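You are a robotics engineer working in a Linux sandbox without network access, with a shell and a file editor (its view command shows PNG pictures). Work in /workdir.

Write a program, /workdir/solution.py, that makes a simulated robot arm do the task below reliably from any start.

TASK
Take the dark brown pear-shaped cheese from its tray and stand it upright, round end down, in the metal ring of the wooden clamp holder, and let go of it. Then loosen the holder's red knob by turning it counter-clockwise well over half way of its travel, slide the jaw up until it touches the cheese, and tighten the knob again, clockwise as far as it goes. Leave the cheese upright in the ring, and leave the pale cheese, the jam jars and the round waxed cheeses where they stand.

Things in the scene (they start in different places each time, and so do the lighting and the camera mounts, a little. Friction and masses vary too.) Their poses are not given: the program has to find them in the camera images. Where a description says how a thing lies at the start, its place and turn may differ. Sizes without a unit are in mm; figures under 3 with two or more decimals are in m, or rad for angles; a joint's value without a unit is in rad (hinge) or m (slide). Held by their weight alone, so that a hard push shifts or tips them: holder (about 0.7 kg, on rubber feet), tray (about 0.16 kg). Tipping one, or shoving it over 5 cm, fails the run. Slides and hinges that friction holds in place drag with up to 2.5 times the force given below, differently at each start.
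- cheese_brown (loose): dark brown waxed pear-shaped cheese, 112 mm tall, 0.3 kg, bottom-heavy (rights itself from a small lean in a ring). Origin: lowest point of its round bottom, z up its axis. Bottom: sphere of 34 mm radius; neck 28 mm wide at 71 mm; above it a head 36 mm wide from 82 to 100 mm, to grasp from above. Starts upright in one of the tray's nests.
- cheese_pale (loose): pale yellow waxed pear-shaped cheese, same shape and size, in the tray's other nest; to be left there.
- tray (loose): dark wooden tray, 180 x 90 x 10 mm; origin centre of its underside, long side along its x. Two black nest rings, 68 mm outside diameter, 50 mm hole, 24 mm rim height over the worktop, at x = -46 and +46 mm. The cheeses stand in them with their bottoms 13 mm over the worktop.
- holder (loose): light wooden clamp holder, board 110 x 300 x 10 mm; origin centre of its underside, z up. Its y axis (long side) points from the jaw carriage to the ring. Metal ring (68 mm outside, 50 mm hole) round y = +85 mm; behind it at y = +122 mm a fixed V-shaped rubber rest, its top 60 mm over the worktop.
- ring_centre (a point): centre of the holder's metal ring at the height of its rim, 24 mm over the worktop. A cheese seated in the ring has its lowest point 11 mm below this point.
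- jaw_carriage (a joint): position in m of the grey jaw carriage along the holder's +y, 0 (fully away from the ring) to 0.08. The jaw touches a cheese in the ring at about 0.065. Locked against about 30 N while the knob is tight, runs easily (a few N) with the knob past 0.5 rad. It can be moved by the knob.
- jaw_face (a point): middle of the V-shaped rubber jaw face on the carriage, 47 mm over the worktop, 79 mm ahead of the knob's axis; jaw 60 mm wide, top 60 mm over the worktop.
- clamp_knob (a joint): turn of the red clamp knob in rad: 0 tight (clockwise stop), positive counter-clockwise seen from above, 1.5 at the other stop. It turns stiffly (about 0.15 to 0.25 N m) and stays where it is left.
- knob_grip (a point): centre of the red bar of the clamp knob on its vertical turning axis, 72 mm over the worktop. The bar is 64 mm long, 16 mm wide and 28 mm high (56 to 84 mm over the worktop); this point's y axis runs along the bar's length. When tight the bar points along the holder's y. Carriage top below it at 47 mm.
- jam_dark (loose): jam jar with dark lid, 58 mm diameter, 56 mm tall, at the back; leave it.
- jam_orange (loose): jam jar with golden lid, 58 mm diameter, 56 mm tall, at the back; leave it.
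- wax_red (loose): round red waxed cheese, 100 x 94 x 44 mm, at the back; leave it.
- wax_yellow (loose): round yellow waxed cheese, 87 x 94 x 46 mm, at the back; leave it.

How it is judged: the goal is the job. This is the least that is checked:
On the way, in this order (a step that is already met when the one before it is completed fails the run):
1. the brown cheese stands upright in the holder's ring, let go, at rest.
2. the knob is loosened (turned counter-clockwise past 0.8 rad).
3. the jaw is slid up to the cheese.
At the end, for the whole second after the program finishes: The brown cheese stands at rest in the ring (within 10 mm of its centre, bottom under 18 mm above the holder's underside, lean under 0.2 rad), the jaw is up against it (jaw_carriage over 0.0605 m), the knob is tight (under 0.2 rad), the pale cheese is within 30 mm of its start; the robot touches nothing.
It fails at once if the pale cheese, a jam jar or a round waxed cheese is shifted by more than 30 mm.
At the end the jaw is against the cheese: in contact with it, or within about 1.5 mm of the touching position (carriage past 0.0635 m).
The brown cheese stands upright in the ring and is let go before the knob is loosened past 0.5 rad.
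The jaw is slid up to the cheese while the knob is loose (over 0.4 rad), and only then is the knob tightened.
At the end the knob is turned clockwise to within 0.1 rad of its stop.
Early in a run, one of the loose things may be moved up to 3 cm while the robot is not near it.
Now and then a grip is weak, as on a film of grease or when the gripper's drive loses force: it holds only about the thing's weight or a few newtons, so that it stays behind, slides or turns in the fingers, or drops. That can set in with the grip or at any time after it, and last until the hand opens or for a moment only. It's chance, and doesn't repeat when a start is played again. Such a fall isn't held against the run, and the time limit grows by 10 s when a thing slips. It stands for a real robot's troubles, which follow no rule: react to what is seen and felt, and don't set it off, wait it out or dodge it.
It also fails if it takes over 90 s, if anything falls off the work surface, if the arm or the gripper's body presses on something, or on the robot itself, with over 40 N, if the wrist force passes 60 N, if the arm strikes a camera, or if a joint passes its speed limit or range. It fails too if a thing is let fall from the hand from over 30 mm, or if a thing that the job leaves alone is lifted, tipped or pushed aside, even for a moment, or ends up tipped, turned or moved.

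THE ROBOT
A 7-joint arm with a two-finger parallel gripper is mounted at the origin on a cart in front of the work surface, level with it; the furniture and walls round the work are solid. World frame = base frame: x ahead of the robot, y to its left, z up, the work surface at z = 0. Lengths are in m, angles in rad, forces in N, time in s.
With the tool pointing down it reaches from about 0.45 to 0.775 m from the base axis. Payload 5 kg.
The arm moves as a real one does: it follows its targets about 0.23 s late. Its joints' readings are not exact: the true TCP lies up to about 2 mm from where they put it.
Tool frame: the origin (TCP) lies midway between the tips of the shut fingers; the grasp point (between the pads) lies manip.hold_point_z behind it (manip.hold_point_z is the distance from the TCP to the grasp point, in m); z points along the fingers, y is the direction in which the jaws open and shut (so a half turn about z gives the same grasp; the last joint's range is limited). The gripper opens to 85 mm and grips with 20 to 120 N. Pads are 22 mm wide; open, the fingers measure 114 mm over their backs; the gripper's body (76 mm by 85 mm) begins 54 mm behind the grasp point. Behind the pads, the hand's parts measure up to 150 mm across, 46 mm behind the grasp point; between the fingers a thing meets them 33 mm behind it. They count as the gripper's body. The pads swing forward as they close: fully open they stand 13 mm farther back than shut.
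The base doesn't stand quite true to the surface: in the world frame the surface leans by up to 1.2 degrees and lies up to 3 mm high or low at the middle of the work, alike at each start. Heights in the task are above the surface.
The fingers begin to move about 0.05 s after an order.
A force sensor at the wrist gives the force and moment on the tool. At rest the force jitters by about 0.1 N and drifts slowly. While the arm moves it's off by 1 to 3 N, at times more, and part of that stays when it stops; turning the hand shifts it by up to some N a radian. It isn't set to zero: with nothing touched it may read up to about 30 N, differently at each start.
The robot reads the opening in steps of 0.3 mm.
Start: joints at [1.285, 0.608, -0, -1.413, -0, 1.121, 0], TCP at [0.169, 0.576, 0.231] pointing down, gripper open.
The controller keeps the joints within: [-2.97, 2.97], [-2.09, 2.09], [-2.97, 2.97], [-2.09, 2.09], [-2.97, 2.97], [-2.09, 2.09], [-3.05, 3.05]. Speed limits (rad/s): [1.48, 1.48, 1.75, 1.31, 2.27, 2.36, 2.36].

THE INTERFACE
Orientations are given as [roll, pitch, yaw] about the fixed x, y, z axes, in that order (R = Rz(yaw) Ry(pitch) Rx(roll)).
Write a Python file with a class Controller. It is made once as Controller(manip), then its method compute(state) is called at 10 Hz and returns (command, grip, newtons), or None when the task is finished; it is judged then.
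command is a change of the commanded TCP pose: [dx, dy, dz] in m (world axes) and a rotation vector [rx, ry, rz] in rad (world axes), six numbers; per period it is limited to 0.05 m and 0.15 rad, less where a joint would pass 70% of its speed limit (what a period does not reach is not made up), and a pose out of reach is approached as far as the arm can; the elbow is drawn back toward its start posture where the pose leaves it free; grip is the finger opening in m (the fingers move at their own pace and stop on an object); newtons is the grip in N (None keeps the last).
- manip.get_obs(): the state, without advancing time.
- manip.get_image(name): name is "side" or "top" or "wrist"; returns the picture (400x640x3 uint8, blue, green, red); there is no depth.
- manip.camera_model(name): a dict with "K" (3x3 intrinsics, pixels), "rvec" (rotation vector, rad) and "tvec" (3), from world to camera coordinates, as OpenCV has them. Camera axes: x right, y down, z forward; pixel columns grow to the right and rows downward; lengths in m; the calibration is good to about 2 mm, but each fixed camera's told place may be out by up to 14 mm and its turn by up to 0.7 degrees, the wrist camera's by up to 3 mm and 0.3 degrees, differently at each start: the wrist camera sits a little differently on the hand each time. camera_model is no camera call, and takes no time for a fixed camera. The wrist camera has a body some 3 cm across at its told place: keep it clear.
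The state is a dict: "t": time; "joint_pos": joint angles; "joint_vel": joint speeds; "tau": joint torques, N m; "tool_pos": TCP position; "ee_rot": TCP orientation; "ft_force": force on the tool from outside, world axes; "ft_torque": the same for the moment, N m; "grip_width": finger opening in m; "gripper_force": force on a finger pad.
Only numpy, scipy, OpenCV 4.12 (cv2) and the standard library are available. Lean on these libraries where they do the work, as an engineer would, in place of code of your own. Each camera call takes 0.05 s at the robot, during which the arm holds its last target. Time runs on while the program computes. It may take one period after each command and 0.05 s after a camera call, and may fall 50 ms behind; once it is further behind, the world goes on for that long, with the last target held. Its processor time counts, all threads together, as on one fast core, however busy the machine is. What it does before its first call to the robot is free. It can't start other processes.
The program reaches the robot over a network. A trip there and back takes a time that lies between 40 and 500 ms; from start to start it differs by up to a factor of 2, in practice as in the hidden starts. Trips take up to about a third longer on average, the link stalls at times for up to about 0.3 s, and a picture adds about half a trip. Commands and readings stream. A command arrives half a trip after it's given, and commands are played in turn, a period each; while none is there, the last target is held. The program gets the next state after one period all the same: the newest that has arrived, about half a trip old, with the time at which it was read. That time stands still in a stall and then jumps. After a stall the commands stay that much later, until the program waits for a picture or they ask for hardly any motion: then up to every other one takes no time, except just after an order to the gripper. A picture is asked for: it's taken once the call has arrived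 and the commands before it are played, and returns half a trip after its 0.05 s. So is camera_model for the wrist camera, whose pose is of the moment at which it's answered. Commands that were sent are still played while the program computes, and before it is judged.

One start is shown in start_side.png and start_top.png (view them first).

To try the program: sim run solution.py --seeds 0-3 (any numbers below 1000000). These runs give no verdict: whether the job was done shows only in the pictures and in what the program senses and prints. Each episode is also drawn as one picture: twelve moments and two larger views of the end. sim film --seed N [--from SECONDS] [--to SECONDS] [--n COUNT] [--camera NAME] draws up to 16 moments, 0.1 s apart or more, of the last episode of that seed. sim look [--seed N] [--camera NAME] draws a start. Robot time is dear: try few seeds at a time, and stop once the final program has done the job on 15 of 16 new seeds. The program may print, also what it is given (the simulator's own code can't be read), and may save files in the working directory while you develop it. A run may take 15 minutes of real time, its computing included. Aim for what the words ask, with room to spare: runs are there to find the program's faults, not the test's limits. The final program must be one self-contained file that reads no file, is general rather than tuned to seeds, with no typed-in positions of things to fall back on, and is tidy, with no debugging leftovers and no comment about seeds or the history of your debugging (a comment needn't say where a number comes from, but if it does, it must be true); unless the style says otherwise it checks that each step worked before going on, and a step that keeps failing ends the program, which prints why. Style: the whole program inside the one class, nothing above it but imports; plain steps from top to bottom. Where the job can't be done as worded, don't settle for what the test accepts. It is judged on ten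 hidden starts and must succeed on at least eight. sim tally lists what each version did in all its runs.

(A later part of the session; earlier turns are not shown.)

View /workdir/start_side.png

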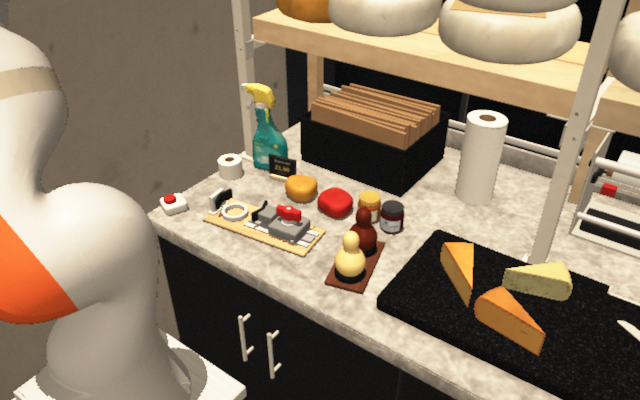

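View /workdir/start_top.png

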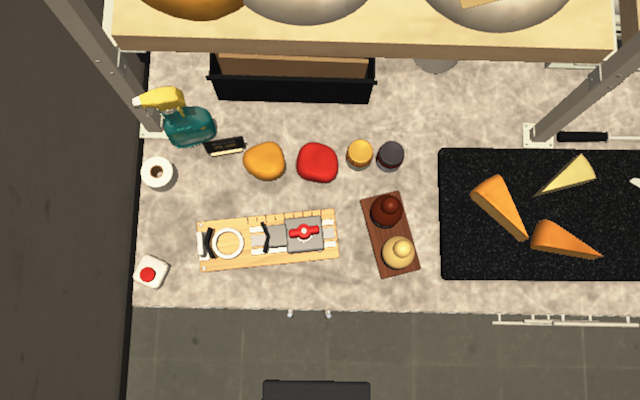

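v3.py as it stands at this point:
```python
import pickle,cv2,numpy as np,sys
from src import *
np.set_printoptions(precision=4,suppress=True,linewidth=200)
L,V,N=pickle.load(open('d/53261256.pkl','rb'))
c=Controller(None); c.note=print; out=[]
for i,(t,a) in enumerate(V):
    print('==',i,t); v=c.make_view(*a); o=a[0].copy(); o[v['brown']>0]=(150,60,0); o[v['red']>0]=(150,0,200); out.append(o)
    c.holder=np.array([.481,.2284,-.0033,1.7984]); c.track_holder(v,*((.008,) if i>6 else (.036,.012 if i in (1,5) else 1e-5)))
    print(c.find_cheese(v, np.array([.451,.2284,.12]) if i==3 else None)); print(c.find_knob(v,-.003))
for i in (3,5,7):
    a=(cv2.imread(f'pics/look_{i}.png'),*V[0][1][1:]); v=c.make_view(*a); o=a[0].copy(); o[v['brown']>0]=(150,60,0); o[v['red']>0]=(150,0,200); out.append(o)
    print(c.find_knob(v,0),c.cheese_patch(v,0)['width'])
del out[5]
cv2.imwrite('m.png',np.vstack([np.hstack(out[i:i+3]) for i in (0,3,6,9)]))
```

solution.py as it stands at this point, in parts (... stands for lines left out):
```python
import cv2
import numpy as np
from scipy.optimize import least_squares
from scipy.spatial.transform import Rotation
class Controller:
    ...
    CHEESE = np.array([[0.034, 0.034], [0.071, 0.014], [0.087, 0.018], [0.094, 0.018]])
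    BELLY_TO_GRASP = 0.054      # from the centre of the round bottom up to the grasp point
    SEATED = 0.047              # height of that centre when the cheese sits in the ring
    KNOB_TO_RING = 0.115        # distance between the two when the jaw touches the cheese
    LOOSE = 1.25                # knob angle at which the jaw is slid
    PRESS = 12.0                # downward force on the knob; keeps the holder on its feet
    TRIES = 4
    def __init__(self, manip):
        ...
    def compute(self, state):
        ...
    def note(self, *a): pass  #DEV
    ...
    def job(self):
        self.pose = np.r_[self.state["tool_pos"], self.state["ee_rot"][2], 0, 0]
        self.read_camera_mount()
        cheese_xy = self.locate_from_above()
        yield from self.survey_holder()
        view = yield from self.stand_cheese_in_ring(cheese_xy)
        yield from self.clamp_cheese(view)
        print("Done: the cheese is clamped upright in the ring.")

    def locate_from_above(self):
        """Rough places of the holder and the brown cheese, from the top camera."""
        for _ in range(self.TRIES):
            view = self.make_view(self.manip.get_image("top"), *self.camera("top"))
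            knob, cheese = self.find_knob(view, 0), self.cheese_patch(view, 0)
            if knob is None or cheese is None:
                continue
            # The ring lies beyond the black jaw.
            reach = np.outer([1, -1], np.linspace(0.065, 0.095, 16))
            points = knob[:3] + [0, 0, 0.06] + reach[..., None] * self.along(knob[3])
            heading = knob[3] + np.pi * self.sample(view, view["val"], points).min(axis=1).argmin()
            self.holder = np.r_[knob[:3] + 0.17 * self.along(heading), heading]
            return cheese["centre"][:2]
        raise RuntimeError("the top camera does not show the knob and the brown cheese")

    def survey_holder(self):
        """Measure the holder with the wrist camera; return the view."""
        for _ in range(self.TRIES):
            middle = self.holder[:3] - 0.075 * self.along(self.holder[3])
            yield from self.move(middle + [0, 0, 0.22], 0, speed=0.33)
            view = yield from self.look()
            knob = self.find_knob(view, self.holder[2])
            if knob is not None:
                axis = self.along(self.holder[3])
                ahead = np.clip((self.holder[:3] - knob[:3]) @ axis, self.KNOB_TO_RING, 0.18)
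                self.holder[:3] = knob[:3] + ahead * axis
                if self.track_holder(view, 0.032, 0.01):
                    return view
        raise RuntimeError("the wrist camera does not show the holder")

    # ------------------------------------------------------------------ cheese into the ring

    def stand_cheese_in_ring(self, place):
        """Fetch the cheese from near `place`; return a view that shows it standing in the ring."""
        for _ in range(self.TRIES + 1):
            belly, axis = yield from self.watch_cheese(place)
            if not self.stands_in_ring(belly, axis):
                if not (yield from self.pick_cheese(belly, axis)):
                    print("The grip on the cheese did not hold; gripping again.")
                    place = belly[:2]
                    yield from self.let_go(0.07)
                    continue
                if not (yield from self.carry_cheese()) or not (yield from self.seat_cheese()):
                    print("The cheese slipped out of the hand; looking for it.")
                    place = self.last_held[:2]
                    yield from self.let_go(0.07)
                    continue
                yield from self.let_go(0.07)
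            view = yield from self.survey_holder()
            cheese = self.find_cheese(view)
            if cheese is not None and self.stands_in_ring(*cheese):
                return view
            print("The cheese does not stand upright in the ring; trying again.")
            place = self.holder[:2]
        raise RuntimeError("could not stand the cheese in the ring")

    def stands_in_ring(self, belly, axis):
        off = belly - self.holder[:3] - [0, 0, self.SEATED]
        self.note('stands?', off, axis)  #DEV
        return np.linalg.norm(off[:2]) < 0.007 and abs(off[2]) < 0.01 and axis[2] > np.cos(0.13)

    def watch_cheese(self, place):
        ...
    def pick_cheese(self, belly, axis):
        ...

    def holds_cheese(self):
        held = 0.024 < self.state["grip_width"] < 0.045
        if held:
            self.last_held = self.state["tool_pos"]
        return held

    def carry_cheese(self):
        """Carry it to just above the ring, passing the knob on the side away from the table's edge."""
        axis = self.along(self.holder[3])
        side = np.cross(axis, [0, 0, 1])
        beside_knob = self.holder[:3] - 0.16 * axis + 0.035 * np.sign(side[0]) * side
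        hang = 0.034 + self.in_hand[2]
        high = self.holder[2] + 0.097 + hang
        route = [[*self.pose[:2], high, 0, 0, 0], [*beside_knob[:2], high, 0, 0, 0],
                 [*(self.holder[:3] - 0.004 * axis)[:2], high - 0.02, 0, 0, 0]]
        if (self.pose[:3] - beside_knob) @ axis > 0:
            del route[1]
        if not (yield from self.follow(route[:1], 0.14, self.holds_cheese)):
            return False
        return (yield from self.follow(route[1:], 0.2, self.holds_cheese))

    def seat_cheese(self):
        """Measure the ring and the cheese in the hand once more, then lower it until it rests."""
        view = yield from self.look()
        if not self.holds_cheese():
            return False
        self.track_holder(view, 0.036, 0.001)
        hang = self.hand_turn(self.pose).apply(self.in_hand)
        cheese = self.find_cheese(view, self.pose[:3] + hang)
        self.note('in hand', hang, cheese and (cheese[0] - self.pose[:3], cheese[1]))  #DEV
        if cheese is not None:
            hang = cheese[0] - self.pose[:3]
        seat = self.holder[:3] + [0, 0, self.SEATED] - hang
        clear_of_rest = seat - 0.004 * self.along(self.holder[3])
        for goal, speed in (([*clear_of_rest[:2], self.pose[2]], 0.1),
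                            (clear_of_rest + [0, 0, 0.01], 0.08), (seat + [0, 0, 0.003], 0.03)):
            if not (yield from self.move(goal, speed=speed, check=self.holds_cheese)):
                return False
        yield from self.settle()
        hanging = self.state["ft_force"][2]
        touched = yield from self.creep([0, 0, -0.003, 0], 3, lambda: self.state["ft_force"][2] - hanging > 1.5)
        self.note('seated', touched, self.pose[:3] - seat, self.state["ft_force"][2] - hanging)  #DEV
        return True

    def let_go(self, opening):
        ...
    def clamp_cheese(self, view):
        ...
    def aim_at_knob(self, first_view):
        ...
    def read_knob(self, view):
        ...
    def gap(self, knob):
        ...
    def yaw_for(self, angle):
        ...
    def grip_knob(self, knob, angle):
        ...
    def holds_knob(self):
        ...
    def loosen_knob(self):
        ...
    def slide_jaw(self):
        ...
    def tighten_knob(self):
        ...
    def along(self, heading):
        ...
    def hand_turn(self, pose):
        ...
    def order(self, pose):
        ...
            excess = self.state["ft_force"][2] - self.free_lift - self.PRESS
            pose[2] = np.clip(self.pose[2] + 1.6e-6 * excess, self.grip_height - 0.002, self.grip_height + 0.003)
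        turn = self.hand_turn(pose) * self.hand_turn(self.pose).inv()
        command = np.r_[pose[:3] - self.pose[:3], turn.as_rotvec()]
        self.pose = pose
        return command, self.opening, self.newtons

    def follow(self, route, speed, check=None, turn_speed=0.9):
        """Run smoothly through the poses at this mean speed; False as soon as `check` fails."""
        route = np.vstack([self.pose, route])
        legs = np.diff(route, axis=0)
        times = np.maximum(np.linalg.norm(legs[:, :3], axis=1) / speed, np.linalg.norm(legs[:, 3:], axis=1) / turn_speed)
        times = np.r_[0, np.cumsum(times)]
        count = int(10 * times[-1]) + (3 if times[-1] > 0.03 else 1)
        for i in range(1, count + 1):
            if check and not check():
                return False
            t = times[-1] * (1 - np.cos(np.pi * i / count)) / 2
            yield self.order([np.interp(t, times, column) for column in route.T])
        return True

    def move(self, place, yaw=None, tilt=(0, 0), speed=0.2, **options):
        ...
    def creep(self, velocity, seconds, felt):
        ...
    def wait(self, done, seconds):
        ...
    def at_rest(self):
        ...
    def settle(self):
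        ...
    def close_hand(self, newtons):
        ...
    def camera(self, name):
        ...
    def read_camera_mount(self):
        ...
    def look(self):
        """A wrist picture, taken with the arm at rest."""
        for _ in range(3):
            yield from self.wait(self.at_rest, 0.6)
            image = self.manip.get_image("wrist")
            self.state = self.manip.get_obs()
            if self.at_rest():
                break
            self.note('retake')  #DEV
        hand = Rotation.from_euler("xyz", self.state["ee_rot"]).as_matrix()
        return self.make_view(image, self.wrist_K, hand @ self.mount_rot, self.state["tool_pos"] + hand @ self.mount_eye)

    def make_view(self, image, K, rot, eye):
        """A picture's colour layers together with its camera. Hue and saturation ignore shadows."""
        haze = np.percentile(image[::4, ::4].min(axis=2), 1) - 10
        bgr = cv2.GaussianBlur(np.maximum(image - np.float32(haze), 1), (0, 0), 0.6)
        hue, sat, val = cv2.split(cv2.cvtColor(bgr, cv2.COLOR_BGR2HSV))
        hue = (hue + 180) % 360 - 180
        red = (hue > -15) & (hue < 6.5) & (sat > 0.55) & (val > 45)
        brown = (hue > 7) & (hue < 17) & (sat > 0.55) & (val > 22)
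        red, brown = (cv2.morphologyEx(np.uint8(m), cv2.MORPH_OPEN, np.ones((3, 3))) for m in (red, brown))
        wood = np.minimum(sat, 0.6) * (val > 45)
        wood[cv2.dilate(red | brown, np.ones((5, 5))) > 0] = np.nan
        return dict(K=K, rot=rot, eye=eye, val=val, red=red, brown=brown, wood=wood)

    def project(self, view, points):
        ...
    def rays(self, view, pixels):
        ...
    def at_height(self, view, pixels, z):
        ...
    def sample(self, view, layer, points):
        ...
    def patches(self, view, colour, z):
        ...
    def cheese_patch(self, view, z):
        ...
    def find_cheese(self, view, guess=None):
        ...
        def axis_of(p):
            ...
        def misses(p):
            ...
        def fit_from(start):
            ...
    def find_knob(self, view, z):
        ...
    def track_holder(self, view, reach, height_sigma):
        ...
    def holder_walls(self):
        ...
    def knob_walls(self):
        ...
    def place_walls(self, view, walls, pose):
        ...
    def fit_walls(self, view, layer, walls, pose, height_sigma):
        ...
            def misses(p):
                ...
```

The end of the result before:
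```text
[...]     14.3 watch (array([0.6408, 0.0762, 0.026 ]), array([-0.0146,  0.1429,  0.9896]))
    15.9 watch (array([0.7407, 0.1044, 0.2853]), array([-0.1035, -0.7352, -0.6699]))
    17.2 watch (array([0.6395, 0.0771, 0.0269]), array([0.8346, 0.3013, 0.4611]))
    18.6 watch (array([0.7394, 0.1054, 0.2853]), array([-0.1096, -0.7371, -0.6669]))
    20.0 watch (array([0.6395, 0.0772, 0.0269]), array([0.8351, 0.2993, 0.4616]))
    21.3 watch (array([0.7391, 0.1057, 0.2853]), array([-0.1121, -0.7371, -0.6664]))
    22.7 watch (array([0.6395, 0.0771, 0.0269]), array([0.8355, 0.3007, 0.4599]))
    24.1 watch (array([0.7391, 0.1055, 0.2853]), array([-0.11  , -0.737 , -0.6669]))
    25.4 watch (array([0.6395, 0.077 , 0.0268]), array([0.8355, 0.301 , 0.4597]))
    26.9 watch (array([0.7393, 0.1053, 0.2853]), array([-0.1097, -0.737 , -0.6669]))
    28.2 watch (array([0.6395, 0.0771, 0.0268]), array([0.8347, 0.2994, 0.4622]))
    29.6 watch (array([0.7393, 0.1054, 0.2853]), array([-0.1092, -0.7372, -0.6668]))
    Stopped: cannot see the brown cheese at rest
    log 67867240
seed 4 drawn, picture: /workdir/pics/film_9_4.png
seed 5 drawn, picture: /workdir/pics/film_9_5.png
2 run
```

```bash
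cd /workdir; python3 - <<'E'
import pickle,cv2,numpy as np
o=[]
for f,idx in (('43265648',(5,6,7)),('67867240',(4,5,6))):
    L,V,N=pickle.load(open(f'd/{f}.pkl','rb')); o.append(np.hstack([V[i][1][0] for i in idx]))
    print([ (round(s['t'],1),((s['tool_pos']-p[:3])*1e3).round(1)) for s,p,_ in L[-3:]])
cv2.imwrite('m.png',np.vstack(o))
E
sim film --seed 4 --from 12.0 --to 13.6 --n 12 --camera side; sim film --seed 5 --from 11.9 --to 13.5 --n 12 --camera side;
```

View /workdir/m.png

```text
[(24.3, array([-7.8,  0.1, -5.3])), (24.4, array([-7.8,  0.1, -5.3])), (24.5, array([-7.8,  0.1, -5.3]))]
[(29.1, array([1.5, 1.8, 0.1])), (29.2, array([0.6, 0.8, 0. ])), (29.4, array([0.3, 0.3, 0. ]))]
picture: /workdir/pics/part_1_4.png
picture: /workdir/pics/part_2_5.png
```

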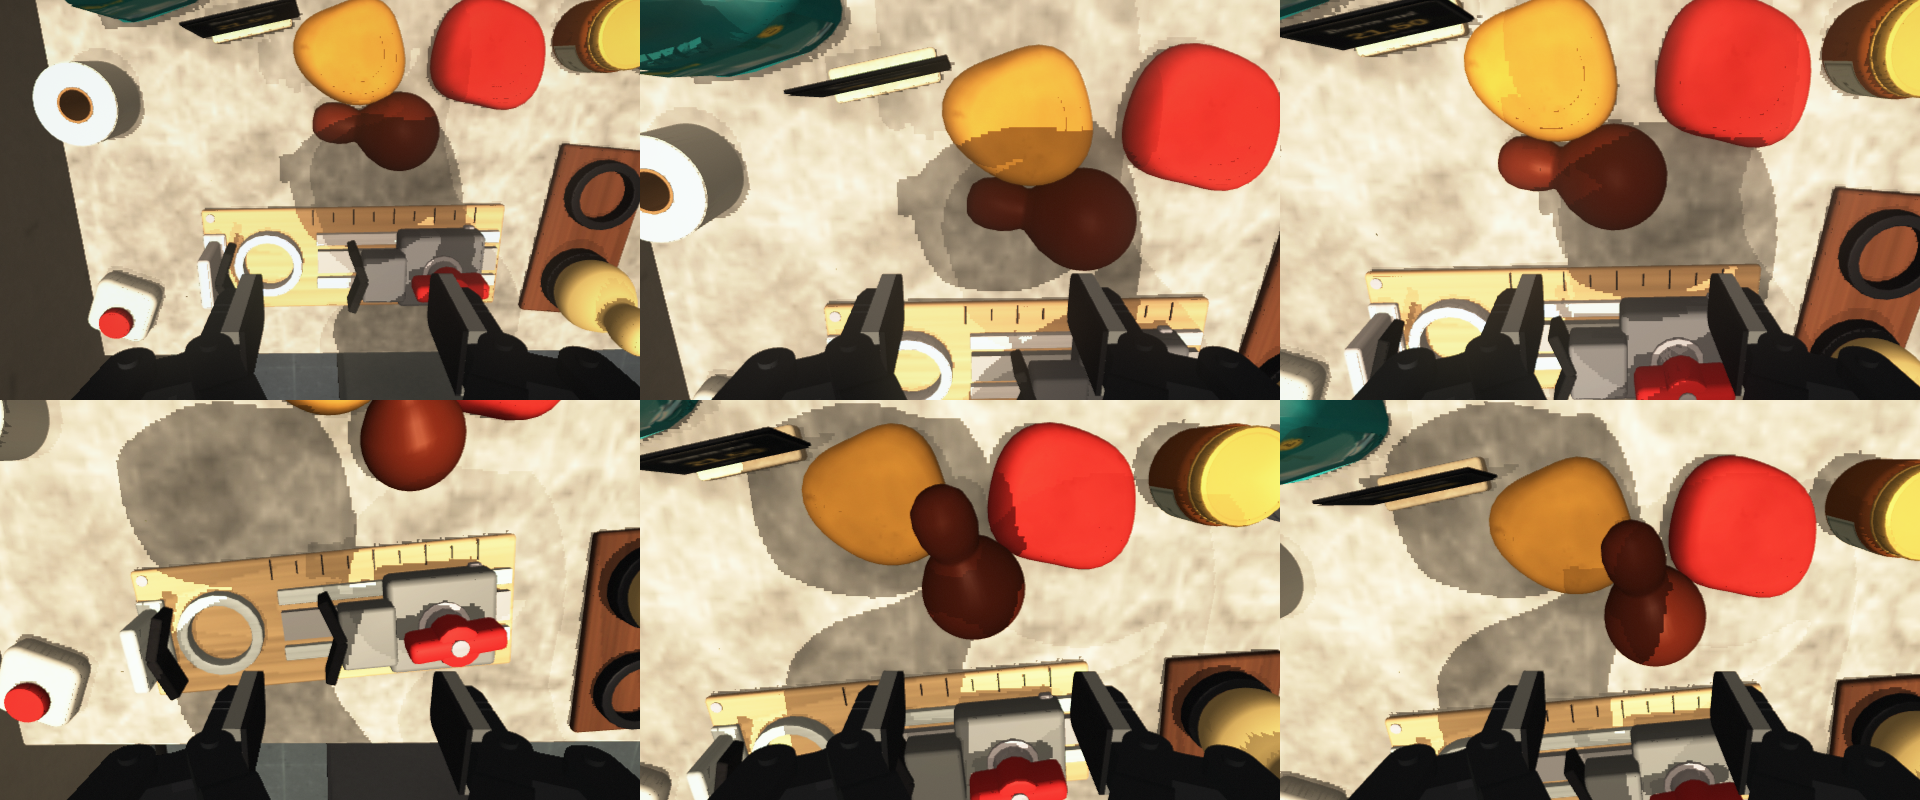

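```bash
cd /workdir; python3 - <<'E'
s=open('src.py').read()
def rep(a,b):
    global s
    assert a in s,a
    s=s.replace(a,b)
a=s.index('    def carry_cheese'); b=s.index('    def seat_cheese')
s=s[:a]+'''    def carry_cheese(self):
        """Carry it low along the holder's far side, away from the table's edge, to above the ring."""
        axis = self.along(self.holder[3])
        side = np.cross(axis, [0, 0, 1])
        side *= np.sign(side[0])
        ring = self.holder[:3] + [0, 0, 0.034 + self.in_hand[2]]      # the cheese's bottom at worktop height
        offset = self.pose[:3] - ring
        height = 0.064 if offset @ side > 0.06 else 0.097              # over the round cheeses, or the knob too
        start = np.r_[self.pose[:2], max(ring[2] + height, self.pose[2] + 0.02)]
        route = [ring + along * axis + beside * side + [0, 0, up]
                 for along, beside, up in ((-0.165, 0.075, height), (-0.07, 0.06, 0.068)) if offset @ axis < along - 0.03]
        route.append(ring - 0.004 * axis + [0, 0, 0.075])
        leg = (route[0] - start)[:2]
        nearest = start[:2] + leg * np.clip((self.pale - start[:2]) @ leg / max(leg @ leg, 1e-9), 0, 1)
        clearance = np.linalg.norm(nearest - self.pale)
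        if clearance < 0.085:
            route.insert(0, np.r_[self.pale + (nearest - self.pale) * 0.105 / clearance, start[2]])
        if not (yield from self.move(start, 0, speed=0.18, check=self.holds_cheese)):
            return False
        return (yield from self.follow([[*point, 0, 0, 0] for point in route], 0.27, self.holds_cheese))

'''+s[b:]
rep('''            return cheese["centre"][:2]
''','''            return cheese["centre"][:2], self.toward_other_nest(view, cheese["centre"])
''')
rep('''    def survey_holder(self):''','''    def toward_other_nest(self, view, cheese):
        """Offset from the brown cheese to the pale one: the way in which the tray extends."""
        tray = np.array([(x, y, 0) for x in np.linspace(-0.04, 0.13, 18) for y in np.linspace(-0.04, 0.04, 9)])
        angles = np.radians(np.arange(0, 360, 4))
        points = [Rotation.from_euler("z", a).apply(tray) + [*cheese[:2], 0.02] for a in angles]
        cover = np.nansum(self.sample(view, view["tray"], np.array(points)), axis=1)
        return 0.092 * self.along(angles[cover.argmax()])[:2]

    def survey_holder(self):''')
rep('''        cheese_xy = self.locate_from_above()
        yield from self.survey_holder()
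        view = yield from self.stand_cheese_in_ring(cheese_xy)
''','''        place, to_pale = self.locate_from_above()
        yield from self.survey_holder()
        belly, axis = yield from self.watch_cheese(place)
        self.pale = belly[:2] + to_pale
        self.note('pale', self.pale, to_pale)  #DEV
        view = yield from self.stand_cheese_in_ring(belly, axis)
''')
a=s.index('    def stand_cheese_in_ring'); b=s.index('    def stands_in_ring')
s=s[:a]+'''    def stand_cheese_in_ring(self, belly, axis):
        """Move the cheese to the ring; return a view that shows it standing there, let go."""
        place = None
        for _ in range(self.TRIES):
            if place is not None:
                belly, axis = yield from self.watch_cheese(place)
            if not self.stands_in_ring(belly, axis):
                picked = yield from self.pick_cheese(belly, axis)
                seated = picked and (yield from self.carry_cheese()) and (yield from self.seat_cheese())
                yield from self.let_go(0.06)
                if not seated:
                    print("The grip on the cheese did not hold; looking for it again.")
                    place = self.last_held if picked else belly
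                    continue
            view = yield from self.survey_holder()
            cheese = self.find_cheese(view)
            if cheese is not None and self.stands_in_ring(*cheese):
                return view
            print("The cheese does not stand upright in the ring; trying again.")
            place = self.holder if cheese is None else cheese[0]
        raise RuntimeError("could not stand the cheese in the ring")

'''+s[b:]
rep('''        wood = np.minimum''','''        tray = (hue > 6) & (hue < 26) & (sat > 0.33) & (val < 200)
        wood = np.minimum''')
rep("brownish=brownish, wood","brownish=brownish, tray=tray, wood")
rep('''        times = np.maximum(np.linalg.norm(legs[:, :3], axis=1) / speed, np.linalg.norm(legs[:, 3:], axis=1) / turn_speed)
''','''        # Reaching out or in loads the elbow, the slowest joint, so it counts for more.
        reaching = 2 * np.diff(np.linalg.norm(route[:, :2], axis=1))
        lengths = np.hypot(np.linalg.norm(legs[:, :3], axis=1), reaching)
        times = np.maximum(lengths / speed, np.linalg.norm(legs[:, 3:], axis=1) / turn_speed)
''')
rep("turn_speed=0.9","turn_speed=0.85")
rep('''            self.note('retake')  #DEV
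''','''            self.note('retake')  #DEV
        else:
            if self.free_lift is None:      # the arm has cut a command short: go on from where it is
                self.pose = np.r_[self.state["tool_pos"], self.state["ee_rot"][2], 0, 0]
''')
rep("        rays = self.rays(view, outline[::3])\n","""        inside = np.all((outline > 1) & (outline < np.array(view["val"].shape[::-1]) - 2), axis=1)
        rays = self.rays(view, outline[inside][::3])
        distance = np.linalg.norm(belly - view["eye"])
""")
rep("            return gaps.min(axis=1) + 0.0003\n","            return (gaps.min(axis=1) + 0.0003) * distance / np.linalg.norm(centres[0])\n")
open('src.py','w').write(s)
E
cat > v6.py <<'E'
import pickle,cv2,numpy as np
from src import *
np.set_printoptions(precision=4,suppress=True,linewidth=200)
c=Controller(None); c.holder=np.array([.5,.2,-.005,1.6])
for f,idx in (('43265648',(4,5,6,7)),('67867240',(4,5,6)),('31735424',(4,5,6))):
    L,V,N=pickle.load(open(f'd/{f}.pkl','rb'))
    for i in idx: print(f,i,c.find_cheese(c.make_view(*V[i][1])))
for i in range(1,9):
    v=c.make_view(cv2.imread(f'pics/look_{i}.png'),*V[0][1][1:]); p=c.cheese_patch(v,0)['centre']; d=c.toward_other_nest(v,p); print(p,np.degrees(np.arctan2(d[1],d[0])))
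E
python3 v6.py; cat src.py wrap.py > dev.py; sim run dev.py --seeds 4-9 | grep -v -E "knobfit|cheesefit" | cut -c1-170
```

```text
43265648 4 None
43265648 5 (array([0.6301, 0.0949, 0.0201]), array([ 0.1165,  0.9845, -0.1312]))
43265648 6 (array([0.6311, 0.0951, 0.026 ]), array([ 0.1236,  0.9761, -0.1788]))
43265648 7 (array([0.631 , 0.0963, 0.0253]), array([ 0.1256,  0.9757, -0.1797]))
67867240 4 (array([0.6409, 0.0763, 0.0265]), array([-0.0202,  0.131 ,  0.9912]))
67867240 5 (array([0.6405, 0.0776, 0.0278]), array([0.8317, 0.3017, 0.4661]))
67867240 6 (array([0.6395, 0.0771, 0.0269]), array([0.8347, 0.3012, 0.4611]))
31735424 4 None
31735424 5 (array([0.6255, 0.0335, 0.0199]), array([-0.0155,  0.0788,  0.9968]))
31735424 6 (array([0.6256, 0.0334, 0.0195]), array([-0.0153,  0.0785,  0.9968]))
[ 0.4872 -0.1257  0.05  ] 16.0
[ 0.6278 -0.1049  0.05  ] 176.0
[ 0.4994 -0.1676  0.05  ] -12.00000000000003
[ 0.5773 -0.2027  0.05  ] 176.0
[ 0.5544 -0.1001  0.05  ] 172.0
[ 0.4474 -0.1243  0.05  ] 4.0
[ 0.5004 -0.1713  0.05  ] 12.0
[ 0.5685 -0.0543  0.05  ] -156.00000000000003
seed 4: ran (44.02 s, 0.83 s of it while the program computed)
  peaks (forces smoothed over 0.04 s; joint_speed as a share of its limit): {'wrist_N': 26.6, 'joint_speed': 0.42}
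  printed:
    3.2   holderfit [ 0.4793  0.227  -0.0061  1.5877] [  0.8702  -7.0289  -6.0959 -14.8958] 66 89 [154, 154, 154, 155]
    5.5 watch (array([ 0.5676, -0.1051,  0.0396]), array([-0.0023, -0.0148,  0.9999]))
    6.9 watch (array([ 0.5677, -0.1051,  0.0395]), array([-0.007 , -0.0177,  0.9998]))
    6.9 pale [ 0.4766 -0.0923] [-0.0911  0.0128]
    6.9 stands? [ 0.0884 -0.3322 -0.0014] [-0.007  -0.0177  0.9998]
    10.3 lifted 2.587959331569265 0.035112000000000004 20.222062618704513
    13.4   holderfit [ 0.4981  0.2171 -0.0061  1.5877] [18.8167 -9.8993 -0.01    0.0145] 38 54 [12, 92, 92, 92]
    13.4 in hand [ 0.0004  0.001  -0.0353] (array([-0.0001,  0.    , -0.0371]), array([-0.0277, -0.0145,  0.9995]))
    17.8 seated True [0.     0.     0.0003] 3.2224886711200913
    20.3   holderfit [ 0.497   0.2183 -0.0061  1.5879] [-0.4402  1.1651  0.0004  0.1831] 42 59 [101, 101, 62, 59]
    20.3 stands? [-0.0007  0.0005 -0.0017] [-0.0022 -0.0134  0.9999]
    20.3 knob [ 0.5002  0.0504 -0.0061  1.6224] 0.03454874182268819 0.05238152502710626
    23.4 knob [ 0.4998  0.0506 -0.0061  1.622 ] 0.0341727541155199 0.0522030679105422
    23.4 offset [0.0001 0.0003 0.    ]
    23.4 knob [ 0.5001  0.0508 -0.0061  1.622 ] 0.03417276554872495 0.052381523764698304
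    29.1   holderfit [ 0.4972  0.2186 -0.0061  1.5871] [ 0.3608 -0.0026  0.01   -0.7159] 20 29 [49, 49, 49, 44]
    29.1 loose 1.2507158841115393
    33.9   holderfit [ 0.4973  0.2189 -0.0061  1.588 ] [0.0973 0.3293 0.01   0.8109] 22 41 [62, 62, 62, 63]
    33.9 slid True 0.0001319824738931219 4.98861613427427
    38.3 tight True -0.0224999999999993 0.20984374132683292
    42.5   holderfit [ 0.4971  0.2187 -0.0063  1.5857] [-0.0967 -0.2093 -0.1421 -2.2322] 33 61 [94, 94, 62, 63]
    42.5 knob [ 0.4991  0.1034 -0.0063  1.5844] -0.0013666677179049458 -0.00010547755128495484
    42.5 stands? [-0.0013  0.0023 -0.0028] [-0.0052 -0.0193  0.9998]
    Done: the cheese is clamped upright in the ring.
    log 30791638
seed 5: ran (54.68 s, 1.0 s of it while the program computed)
  peaks (forces smoothed over 0.04 s; joint_speed as a share of its limit): {'wrist_N': 47.02, 'joint_speed': 0.45}
  printed:
    3.2   holderfit [ 0.5215  0.2053 -0.0053  1.6711] [ 13.4167   1.3582  -5.3017 -88.0968] 67 91 [158, 159, 159, 159]
    5.4 watch (array([ 0.4419, -0.129 ,  0.0399]), array([-0.0048, -0.0122,  0.9999]))
    6.6 watch (array([ 0.4421, -0.1289,  0.0398]), array([-0.0115, -0.0131,  0.9998]))
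    6.6 pale [ 0.5339 -0.1225] [0.0918 0.0064]
    6.6 stands? [-0.0794 -0.3342 -0.0019] [-0.0115 -0.0131  0.9998]
    9.9 lifted 2.57106306780216 0.035112000000000004 20.258157108910382
    14.1   holderfit [ 0.4947  0.216  -0.0053  1.6717] [-26.8004  10.679   -0.01     0.586 ] 9 38 [0, 48, 48, 36]
    14.1 in hand [ 0.0006  0.0007 -0.0353] (array([ 0.0003, -0.    , -0.0365]), array([-0.0257, -0.025 ,  0.9994]))
    18.1   holderfit [ 0.4948  0.2167 -0.0055  1.6712] [-1.9774 13.8622 -0.1882  0.1128] 37 60 [61, 97, 63, 59]
    18.1 stands? [ 0.0239 -0.0162  0.0066] [-0.0397 -0.0953  0.9947]
    The cheese does not stand upright in the ring; trying again.
    19.5 watch (array([0.5193, 0.1985, 0.0498]), array([-0.0343, -0.1076,  0.9936]))
    20.8 watch (array([0.5202, 0.1986, 0.0518]), array([-0.0451, -0.1109,  0.9928]))
    20.8 stands? [ 0.0254 -0.0181  0.0103] [-0.0451 -0.1109  0.9928]
    24.0 lifted 3.273811629330752 0.035112000000000004 18.574613411910832
    25.8   holderfit [ 0.4954  0.2159 -0.0055  1.6715] [ 0.5634 -0.8661 -0.01    0.2322] 24 59 [83, 83, 83, 45]
    25.8 in hand [ 0.001   0.0025 -0.0352] (array([ 0.0019,  0.0002, -0.0339]), array([-0.015 , -0.0281,  0.9995]))
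    29.6 seated True [0.     0.     0.0013] 2.776680085719056
    32.0   holderfit [ 0.4952  0.2167 -0.0053  1.6713] [-0.2275  0.8689  0.2231 -0.2204] 40 62 [102, 102, 102, 61]
    32.0 stands? [-0.0011  0.0007 -0.0028] [-0.0043 -0.0115  0.9999]
    32.0 knob [ 0.5125  0.0471 -0.0053  1.7648] 0.09351165108510529 0.05497129545263045
    34.8 knob [ 0.5103  0.0465 -0.0053  1.7592] 0.08794876220080461 0.05539891322823422
    34.8 offset [0.0015 0.0011 0.    ]
    34.8 knob [ 0.511   0.0482 -0.0053  1.7592] 0.08794875845988481 0.054971293946438585
    40.1   holderfit [ 0.4942  0.2176 -0.0053  1.6692] [ 0.5937 -0.1904  0.01   -2.0372] 20 28 [48, 48, 48, 45]
    40.1 loose 1.2520371764442295
    45.0   holderfit [ 0.4939  0.2181 -0.0053  1.6714] [-0.3707  0.4812  0.01    2.208 ] 22 41 [63, 63, 63, 63]
    45.0 slid True 0.00013816659294725586 7.0732146745839515
    49.3 tight True -0.0224999999999993 0.244508396053751
    53.1   holderfit [ 0.4937  0.2177 -0.0055  1.6698] [-0.0095 -0.3432 -0.2052 -1.6005] 31 61 [92, 92, 92, 58]
    53.1 knob [ 0.5053  0.1029 -0.0055  1.662 ] -0.007786385093277115 -9.371104827932131e-05
    53.1 stands? [-0.0008  0.0013 -0.0007] [ 0.0017 -0.0093  1.    ]
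    Done: the cheese is clamped upright in the ring.
    log 54033677
seed 6: ran (44.68 s, 0.69 s of it while the program computed)
  peaks (forces smoothed over 0.04 s; joint_speed as a share of its limit): {'wrist_N': 26.95, 'joint_speed': 0.46}
  printed:
    3.2   holderfit [ 0.5485  0.2327 -0.0017  1.5134] [ 13.4474   8.5765  -1.6556 -83.9056] 64 92 [156, 153, 153, 153]
    5.6 watch (array([ 0.4874, -0.1807,  0.0422]), array([-0.0042, -0.0158,  0.9999]))
    6.9 watch (array([ 0.4876, -0.1808,  0.0425]), array([-0.0064, -0.0172,  0.9998]))
    6.9 pale [ 0.576  -0.1555] [0.0884 0.0254]
    6.9 stands? [-0.0609 -0.4135 -0.0028] [-0.0064 -0.0172  0.9998]
    10.1 lifted 2.866944881679001 0.035112000000000004 20.262043175753206
    14.2   holderfit [ 0.5729  0.2287 -0.0017  1.5121] [24.3679 -4.0054  0.01   -1.262 ] 41 61 [18, 102, 102, 102]
    14.2 in hand [ 0.0003  0.0009 -0.0353] (array([ 0.0006,  0.0002, -0.0356]), array([-0.0207, -0.031 ,  0.9993]))
    18.3 seated True [0.     0.     0.0015] 2.827536891411249
    20.8   holderfit [ 0.572   0.2297 -0.0015  1.5129] [-0.5336  1.0286  0.221   0.7167] 37 63 [100, 100, 61, 100]
    20.8 stands? [-0.0004  0.0001 -0.0003] [-0.0051 -0.0216  0.9998]
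    20.8 knob [ 0.5623  0.0544 -0.0015  1.5997] 0.08679235844391942 0.06003087590259258
    23.8 knob [ 0.5615  0.056  -0.0015  1.5974] 0.08452453866548137 0.05857103546284363
    23.8 offset [-0.0003  0.0012  0.    ]
    23.8 knob [ 0.5627  0.0556 -0.0015  1.5974] 0.08452449307941379 0.06003087503855757
    29.4   holderfit [ 0.5729  0.2307 -0.0014  1.5113] [ 0.5678 -0.2141  0.01   -1.5601] 20 28 [48, 48, 48, 46]
    29.4 loose 1.2515600637159978
    34.7   holderfit [ 0.5727  0.2311 -0.0014  1.5139] [-0.1444  0.4184  0.01    2.6202] 22 41 [63, 63, 63, 63]
    34.7 slid True 0.00022365046749887874 6.847839248376539
    39.1 tight True -0.0224999999999993 0.22609413531732533
    43.1   holderfit [ 0.5725  0.2311 -0.0016  1.5111] [-0.1402 -0.0253 -0.1253 -2.8033] 31 61 [92, 92, 62, 91]
    43.1 knob [ 0.5661  0.1157 -0.0016  1.5127] 0.001594347174483035 0.00011151508858658898
    43.1 stands? [-0.0006  0.0011 -0.0005] [-0.0032 -0.0197  0.9998]
    Done: the cheese is clamped upright in the ring.
    log 48125194
seed 7: ran (53.73 s, 0.93 s of it while the program computed)
  peaks (forces smoothed over 0.04 s; joint_speed as a share of its limit): {'wrist_N': 27.56, 'joint_speed': 0.47}
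  printed:
    3.0   holderfit [ 0.544   0.2617 -0.0027  1.4395] [  7.9962 -13.5421  -2.6534 -65.6229] 68 92 [146, 160, 160, 160]
    5.2 watch (array([ 0.5482, -0.0707,  0.0447]), array([-0.0054, -0.0134,  0.9999]))
    6.4 watch (array([ 0.5482, -0.0707,  0.0444]), array([-0.0018, -0.0137,  0.9999]))
    6.4 pale [ 0.4642 -0.1081] [-0.084  -0.0374]
    6.4 stands? [ 0.0042 -0.3324  0.    ] [-0.0018 -0.0137  0.9999]
    9.6 lifted 3.441092310331502 0.034846 20.481547960080206
    12.9   holderfit [ 0.5301  0.2539 -0.0027  1.4397] [-13.9415  -7.832    0.01     0.1843] 11 47 [0, 58, 46, 58]
    12.9 in hand [ 0.0001  0.0007 -0.0353] (array([ 0.0002,  0.0005, -0.0377]), array([-0.02  , -0.0054,  0.9998]))
    16.4   holderfit [ 0.532   0.2596 -0.0025  1.4372] [-0.8397 -3.6152  0.2274 -2.3076] 41 61 [102, 102, 102, 102]
    16.4 stands? [0.0001 0.0001 0.0001] [-0.2758  0.0865  0.9573]
    The cheese does not stand upright in the ring; trying again.
    18.0 watch (array([0.5324, 0.2587, 0.044 ]), array([-0.2833,  0.0786,  0.9558]))
    19.2 watch (array([0.5329, 0.2587, 0.0453]), array([-0.2848,  0.079 ,  0.9553]))
    19.2 stands? [ 0.0009 -0.0009  0.0007] [-0.2848  0.079   0.9553]
    22.6 lifted 3.572207032461061 0.035112000000000004 20.326196352252737
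    24.4   holderfit [ 0.5332  0.259  -0.0025  1.4366] [ 1.1099 -0.563  -0.01   -0.6079] 19 58 [77, 77, 50, 77]
    24.4 in hand [ 0.0026 -0.0007 -0.0352] (array([ 0.004 , -0.0008, -0.0348]), array([-0.0404,  0.0231,  0.9989]))
    28.1 seated True [0.     0.     0.0015] 3.5182513092676952
    30.5   holderfit [ 0.5323  0.2597 -0.0022  1.4366] [-0.605   0.6643  0.2432 -0.0595] 41 62 [103, 103, 103, 60]
    30.5 stands? [-0.0001  0.0002 -0.0005] [-0.0351  0.0337  0.9988]
    30.5 knob [ 0.512   0.1038 -0.0022  1.4996] 0.06303407221510016 0.041780339640276457
    33.6 knob [ 0.5127  0.1038 -0.0022  1.499 ] 0.06240142769062729 0.04160256167780245
    33.6 offset [-0.0004 -0.0003  0.    ]
    33.6 knob [ 0.5124  0.1035 -0.0022  1.499 ] 0.0624013259466194 0.0417803367865625
    39.0   holderfit [ 0.5334  0.2601 -0.0022  1.4361] [ 0.7117  0.6137  0.01   -0.5106] 21 32 [52, 52, 52, 53]
    39.0 loose 1.250510605530533
    43.4   holderfit [ 0.5334  0.2603 -0.0022  1.4373] [0.05   0.23   0.01   1.2332] 23 42 [65, 65, 65, 65]
    43.4 slid True 0.00042768575073642845 6.535275292620128
    47.9 tight True -0.024999999999999245 0.30634495020272684
    52.2   holderfit [ 0.5329  0.2598 -0.0025  1.4335] [-0.4091 -0.5571 -0.228  -3.795 ] 31 60 [91, 91, 91, 91]
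    52.2 knob [ 0.5179  0.1455 -0.0025  1.4329] -0.0005702790381478806 -0.00030611497282279077
    52.2 stands? [-0.0001  0.0009 -0.0001] [-0.0334  0.0374  0.9987]
    Done: the cheese is clamped upright in the ring.
    log 56913980
seed 8: ran (47.51 s, 1.25 s of it while the program computed)
  peaks (forces smoothed over 0.04 s; joint_speed as a share of its limit): {'wrist_N': 28.41, 'joint_speed': 0.45}
  printed:
    3.7   holderfit [ 0.5269  0.1904 -0.0035  1.715 ] [  6.844    3.0574  -3.493  -50.804 ] 68 91 [159, 159, 159, 159]
    6.0 watch None
    7.4 watch (array([ 0.4727, -0.1561,  0.0495]), array([ 0.033 , -0.0078,  0.9994]))
    8.9 watch (array([ 0.4732, -0.1563,  0.0477]), array([ 0.0243, -0.0034,  0.9997]))
    8.9 pale [ 0.565  -0.1628] [ 0.0918 -0.0064]
    8.9 stands? [-0.0536 -0.3468  0.0042] [ 0.0243 -0.0034  0.9997]
    12.6 lifted 3.208443687505616 0.034846 20.294578531756997
    16.8   holderfit [ 0.5267  0.1894 -0.0035  1.7162] [-0.1645 -1.0524 -0.01    1.1751] 29 57 [86, 53, 86, 86]
    16.8 in hand [-0.0013  0.0002 -0.0353] (array([-0.0029,  0.0007, -0.0427]), array([-0.0276, -0.0016,  0.9996]))
    20.8 seated True [0.     0.     0.0005] 2.0837488243104776
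    23.4   holderfit [ 0.5265  0.1901 -0.0034  1.715 ] [-0.2192  0.7627  0.1022 -1.2035] 42 62 [105, 105, 105, 63]
    23.4 stands? [-0.0006  0.0003 -0.0009] [-0.0113  0.0067  0.9999]
    23.4 knob [ 0.5503  0.0282 -0.0034  1.7769] 0.06192733538266726 0.0482183002576287
    26.6 knob [ 0.552   0.0291 -0.0034  1.7777] 0.06273702547334237 0.047551277910478154
    26.6 offset [-0.0014 -0.0006  0.    ]
    26.6 knob [ 0.5517  0.0276 -0.0034  1.7777] 0.06273702974397644 0.04821830599513734
    32.5   holderfit [ 0.5287  0.19   -0.0034  1.7131] [ 0.8197  0.4705  0.01   -1.8915] 20 31 [51, 51, 51, 51]
    32.5 loose 1.2518915361584069
    37.3   holderfit [ 0.5284  0.1903 -0.0034  1.715 ] [-0.3292  0.2217  0.01    1.8909] 22 41 [63, 63, 42, 63]
    37.3 slid True 0.00014378206481759082 8.417484736281505
    41.7 tight True -0.01999999999999935 0.24318482556879234
    45.9   holderfit [ 0.528   0.1897 -0.0037  1.7127] [ 0.0211 -0.4702 -0.2728 -2.2965] 31 60 [91, 91, 91, 59]
    45.9 knob [ 0.5446  0.0756 -0.0037  1.7113] -0.0013801110677924555 -0.00013473456069346135
    45.9 stands? [-0.0008  0.0013 -0.0004] [-0.0136  0.0129  0.9998]
    Done: the cheese is clamped upright in the ring.
    log 53643308
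seed 9: ran (44.18 s, 0.64 s of it while the program computed)
  peaks (forces smoothed over 0.04 s; joint_speed as a share of its limit): {'wrist_N': 26.45, 'joint_speed': 0.47}
  printed:
    3.4   holderfit [ 0.5438  0.2102 -0.0035  1.7131] [ 0.293  -9.2195 -3.4805  2.1773] 66 85 [148, 151, 151, 151]
    5.8 watch (array([ 0.4571, -0.1582,  0.0412]), array([ 0.0011, -0.012 ,  0.9999]))
    7.2 watch (array([ 0.458 , -0.158 ,  0.0427]), array([-0.0071, -0.0141,  0.9999]))
    7.2 pale [ 0.548  -0.1389] [0.09   0.0191]
    7.2 stands? [-0.0858 -0.3682 -0.0008] [-0.0071 -0.0141  0.9999]
    10.7 lifted 3.4865216766702574 0.034846 20.307070256185398
    15.2   holderfit [ 0.5437  0.2092 -0.0035  1.7136] [-0.0886 -1.0456 -0.01    0.5073] 28 54 [82, 80, 49, 80]
    15.2 in hand [ 0.0004  0.0008 -0.0353] (array([-0.0025, -0.    , -0.0367]), array([ 0.0189, -0.0309,  0.9993]))
    18.3 seated True [0.     0.     0.0025] 1.8260274502235294
    20.8   holderfit [ 0.5436  0.21   -0.0032  1.7132] [ 0.2437  0.8901  0.2944 -0.3698] 41 60 [101, 101, 101, 64]
    20.8 stands? [-0.0034  0.0021 -0.0075] [ 0.0128 -0.0275  0.9995]
    20.8 knob [ 0.5662  0.051  -0.0032  1.7462] 0.03292278475067012 0.045105648615585595
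    23.8 knob [ 0.5644  0.053  -0.0032  1.739 ] 0.02578798963049378 0.0428785733004778
    23.8 offset [-0.0003  0.0021  0.    ]
    23.8 knob [ 0.5665  0.0531 -0.0032  1.739 ] 0.025788267049419833 0.04510564909274477
    29.6   holderfit [ 0.5438  0.2122 -0.0032  1.7125] [-0.065   0.1621  0.01   -0.7248] 21 33 [54, 54, 54, 53]
    29.6 loose 1.250724822473354
    34.1   holderfit [ 0.5437  0.2125 -0.0032  1.7135] [-0.093   0.2328  0.01    1.0075] 22 42 [64, 64, 42, 64]
    34.1 slid True 0.0003808436341743715 7.201928412259882
    38.5 tight True -0.024999999999999245 0.28528128485603516
    42.6   holderfit [ 0.5443  0.2124 -0.0036  1.7103] [ 0.4707 -0.0354 -0.4208 -3.244 ] 30 58 [88, 88, 62, 62]
    42.6 knob [ 0.5601  0.0981 -0.0036  1.7085] -0.001761054488694791 -3.727222624755333e-05
    42.6 stands? [-0.0034  0.0032 -0.0075] [ 0.0055 -0.0194  0.9998]
    Done: the cheese is clamped upright in the ring.
    log 46847124
seed 4 drawn, picture: /workdir/pics/film_15_4.png
seed 5 drawn, picture: /workdir/pics/film_15_5.png
seed 6 drawn, picture: /workdir/pics/film_15_6.png
seed 7 drawn, picture: /workdir/pics/film_15_7.png
seed 8 drawn, picture: /workdir/pics/film_15_8.png
seed 9 drawn, picture: /workdir/pics/film_15_9.png
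6 run
```

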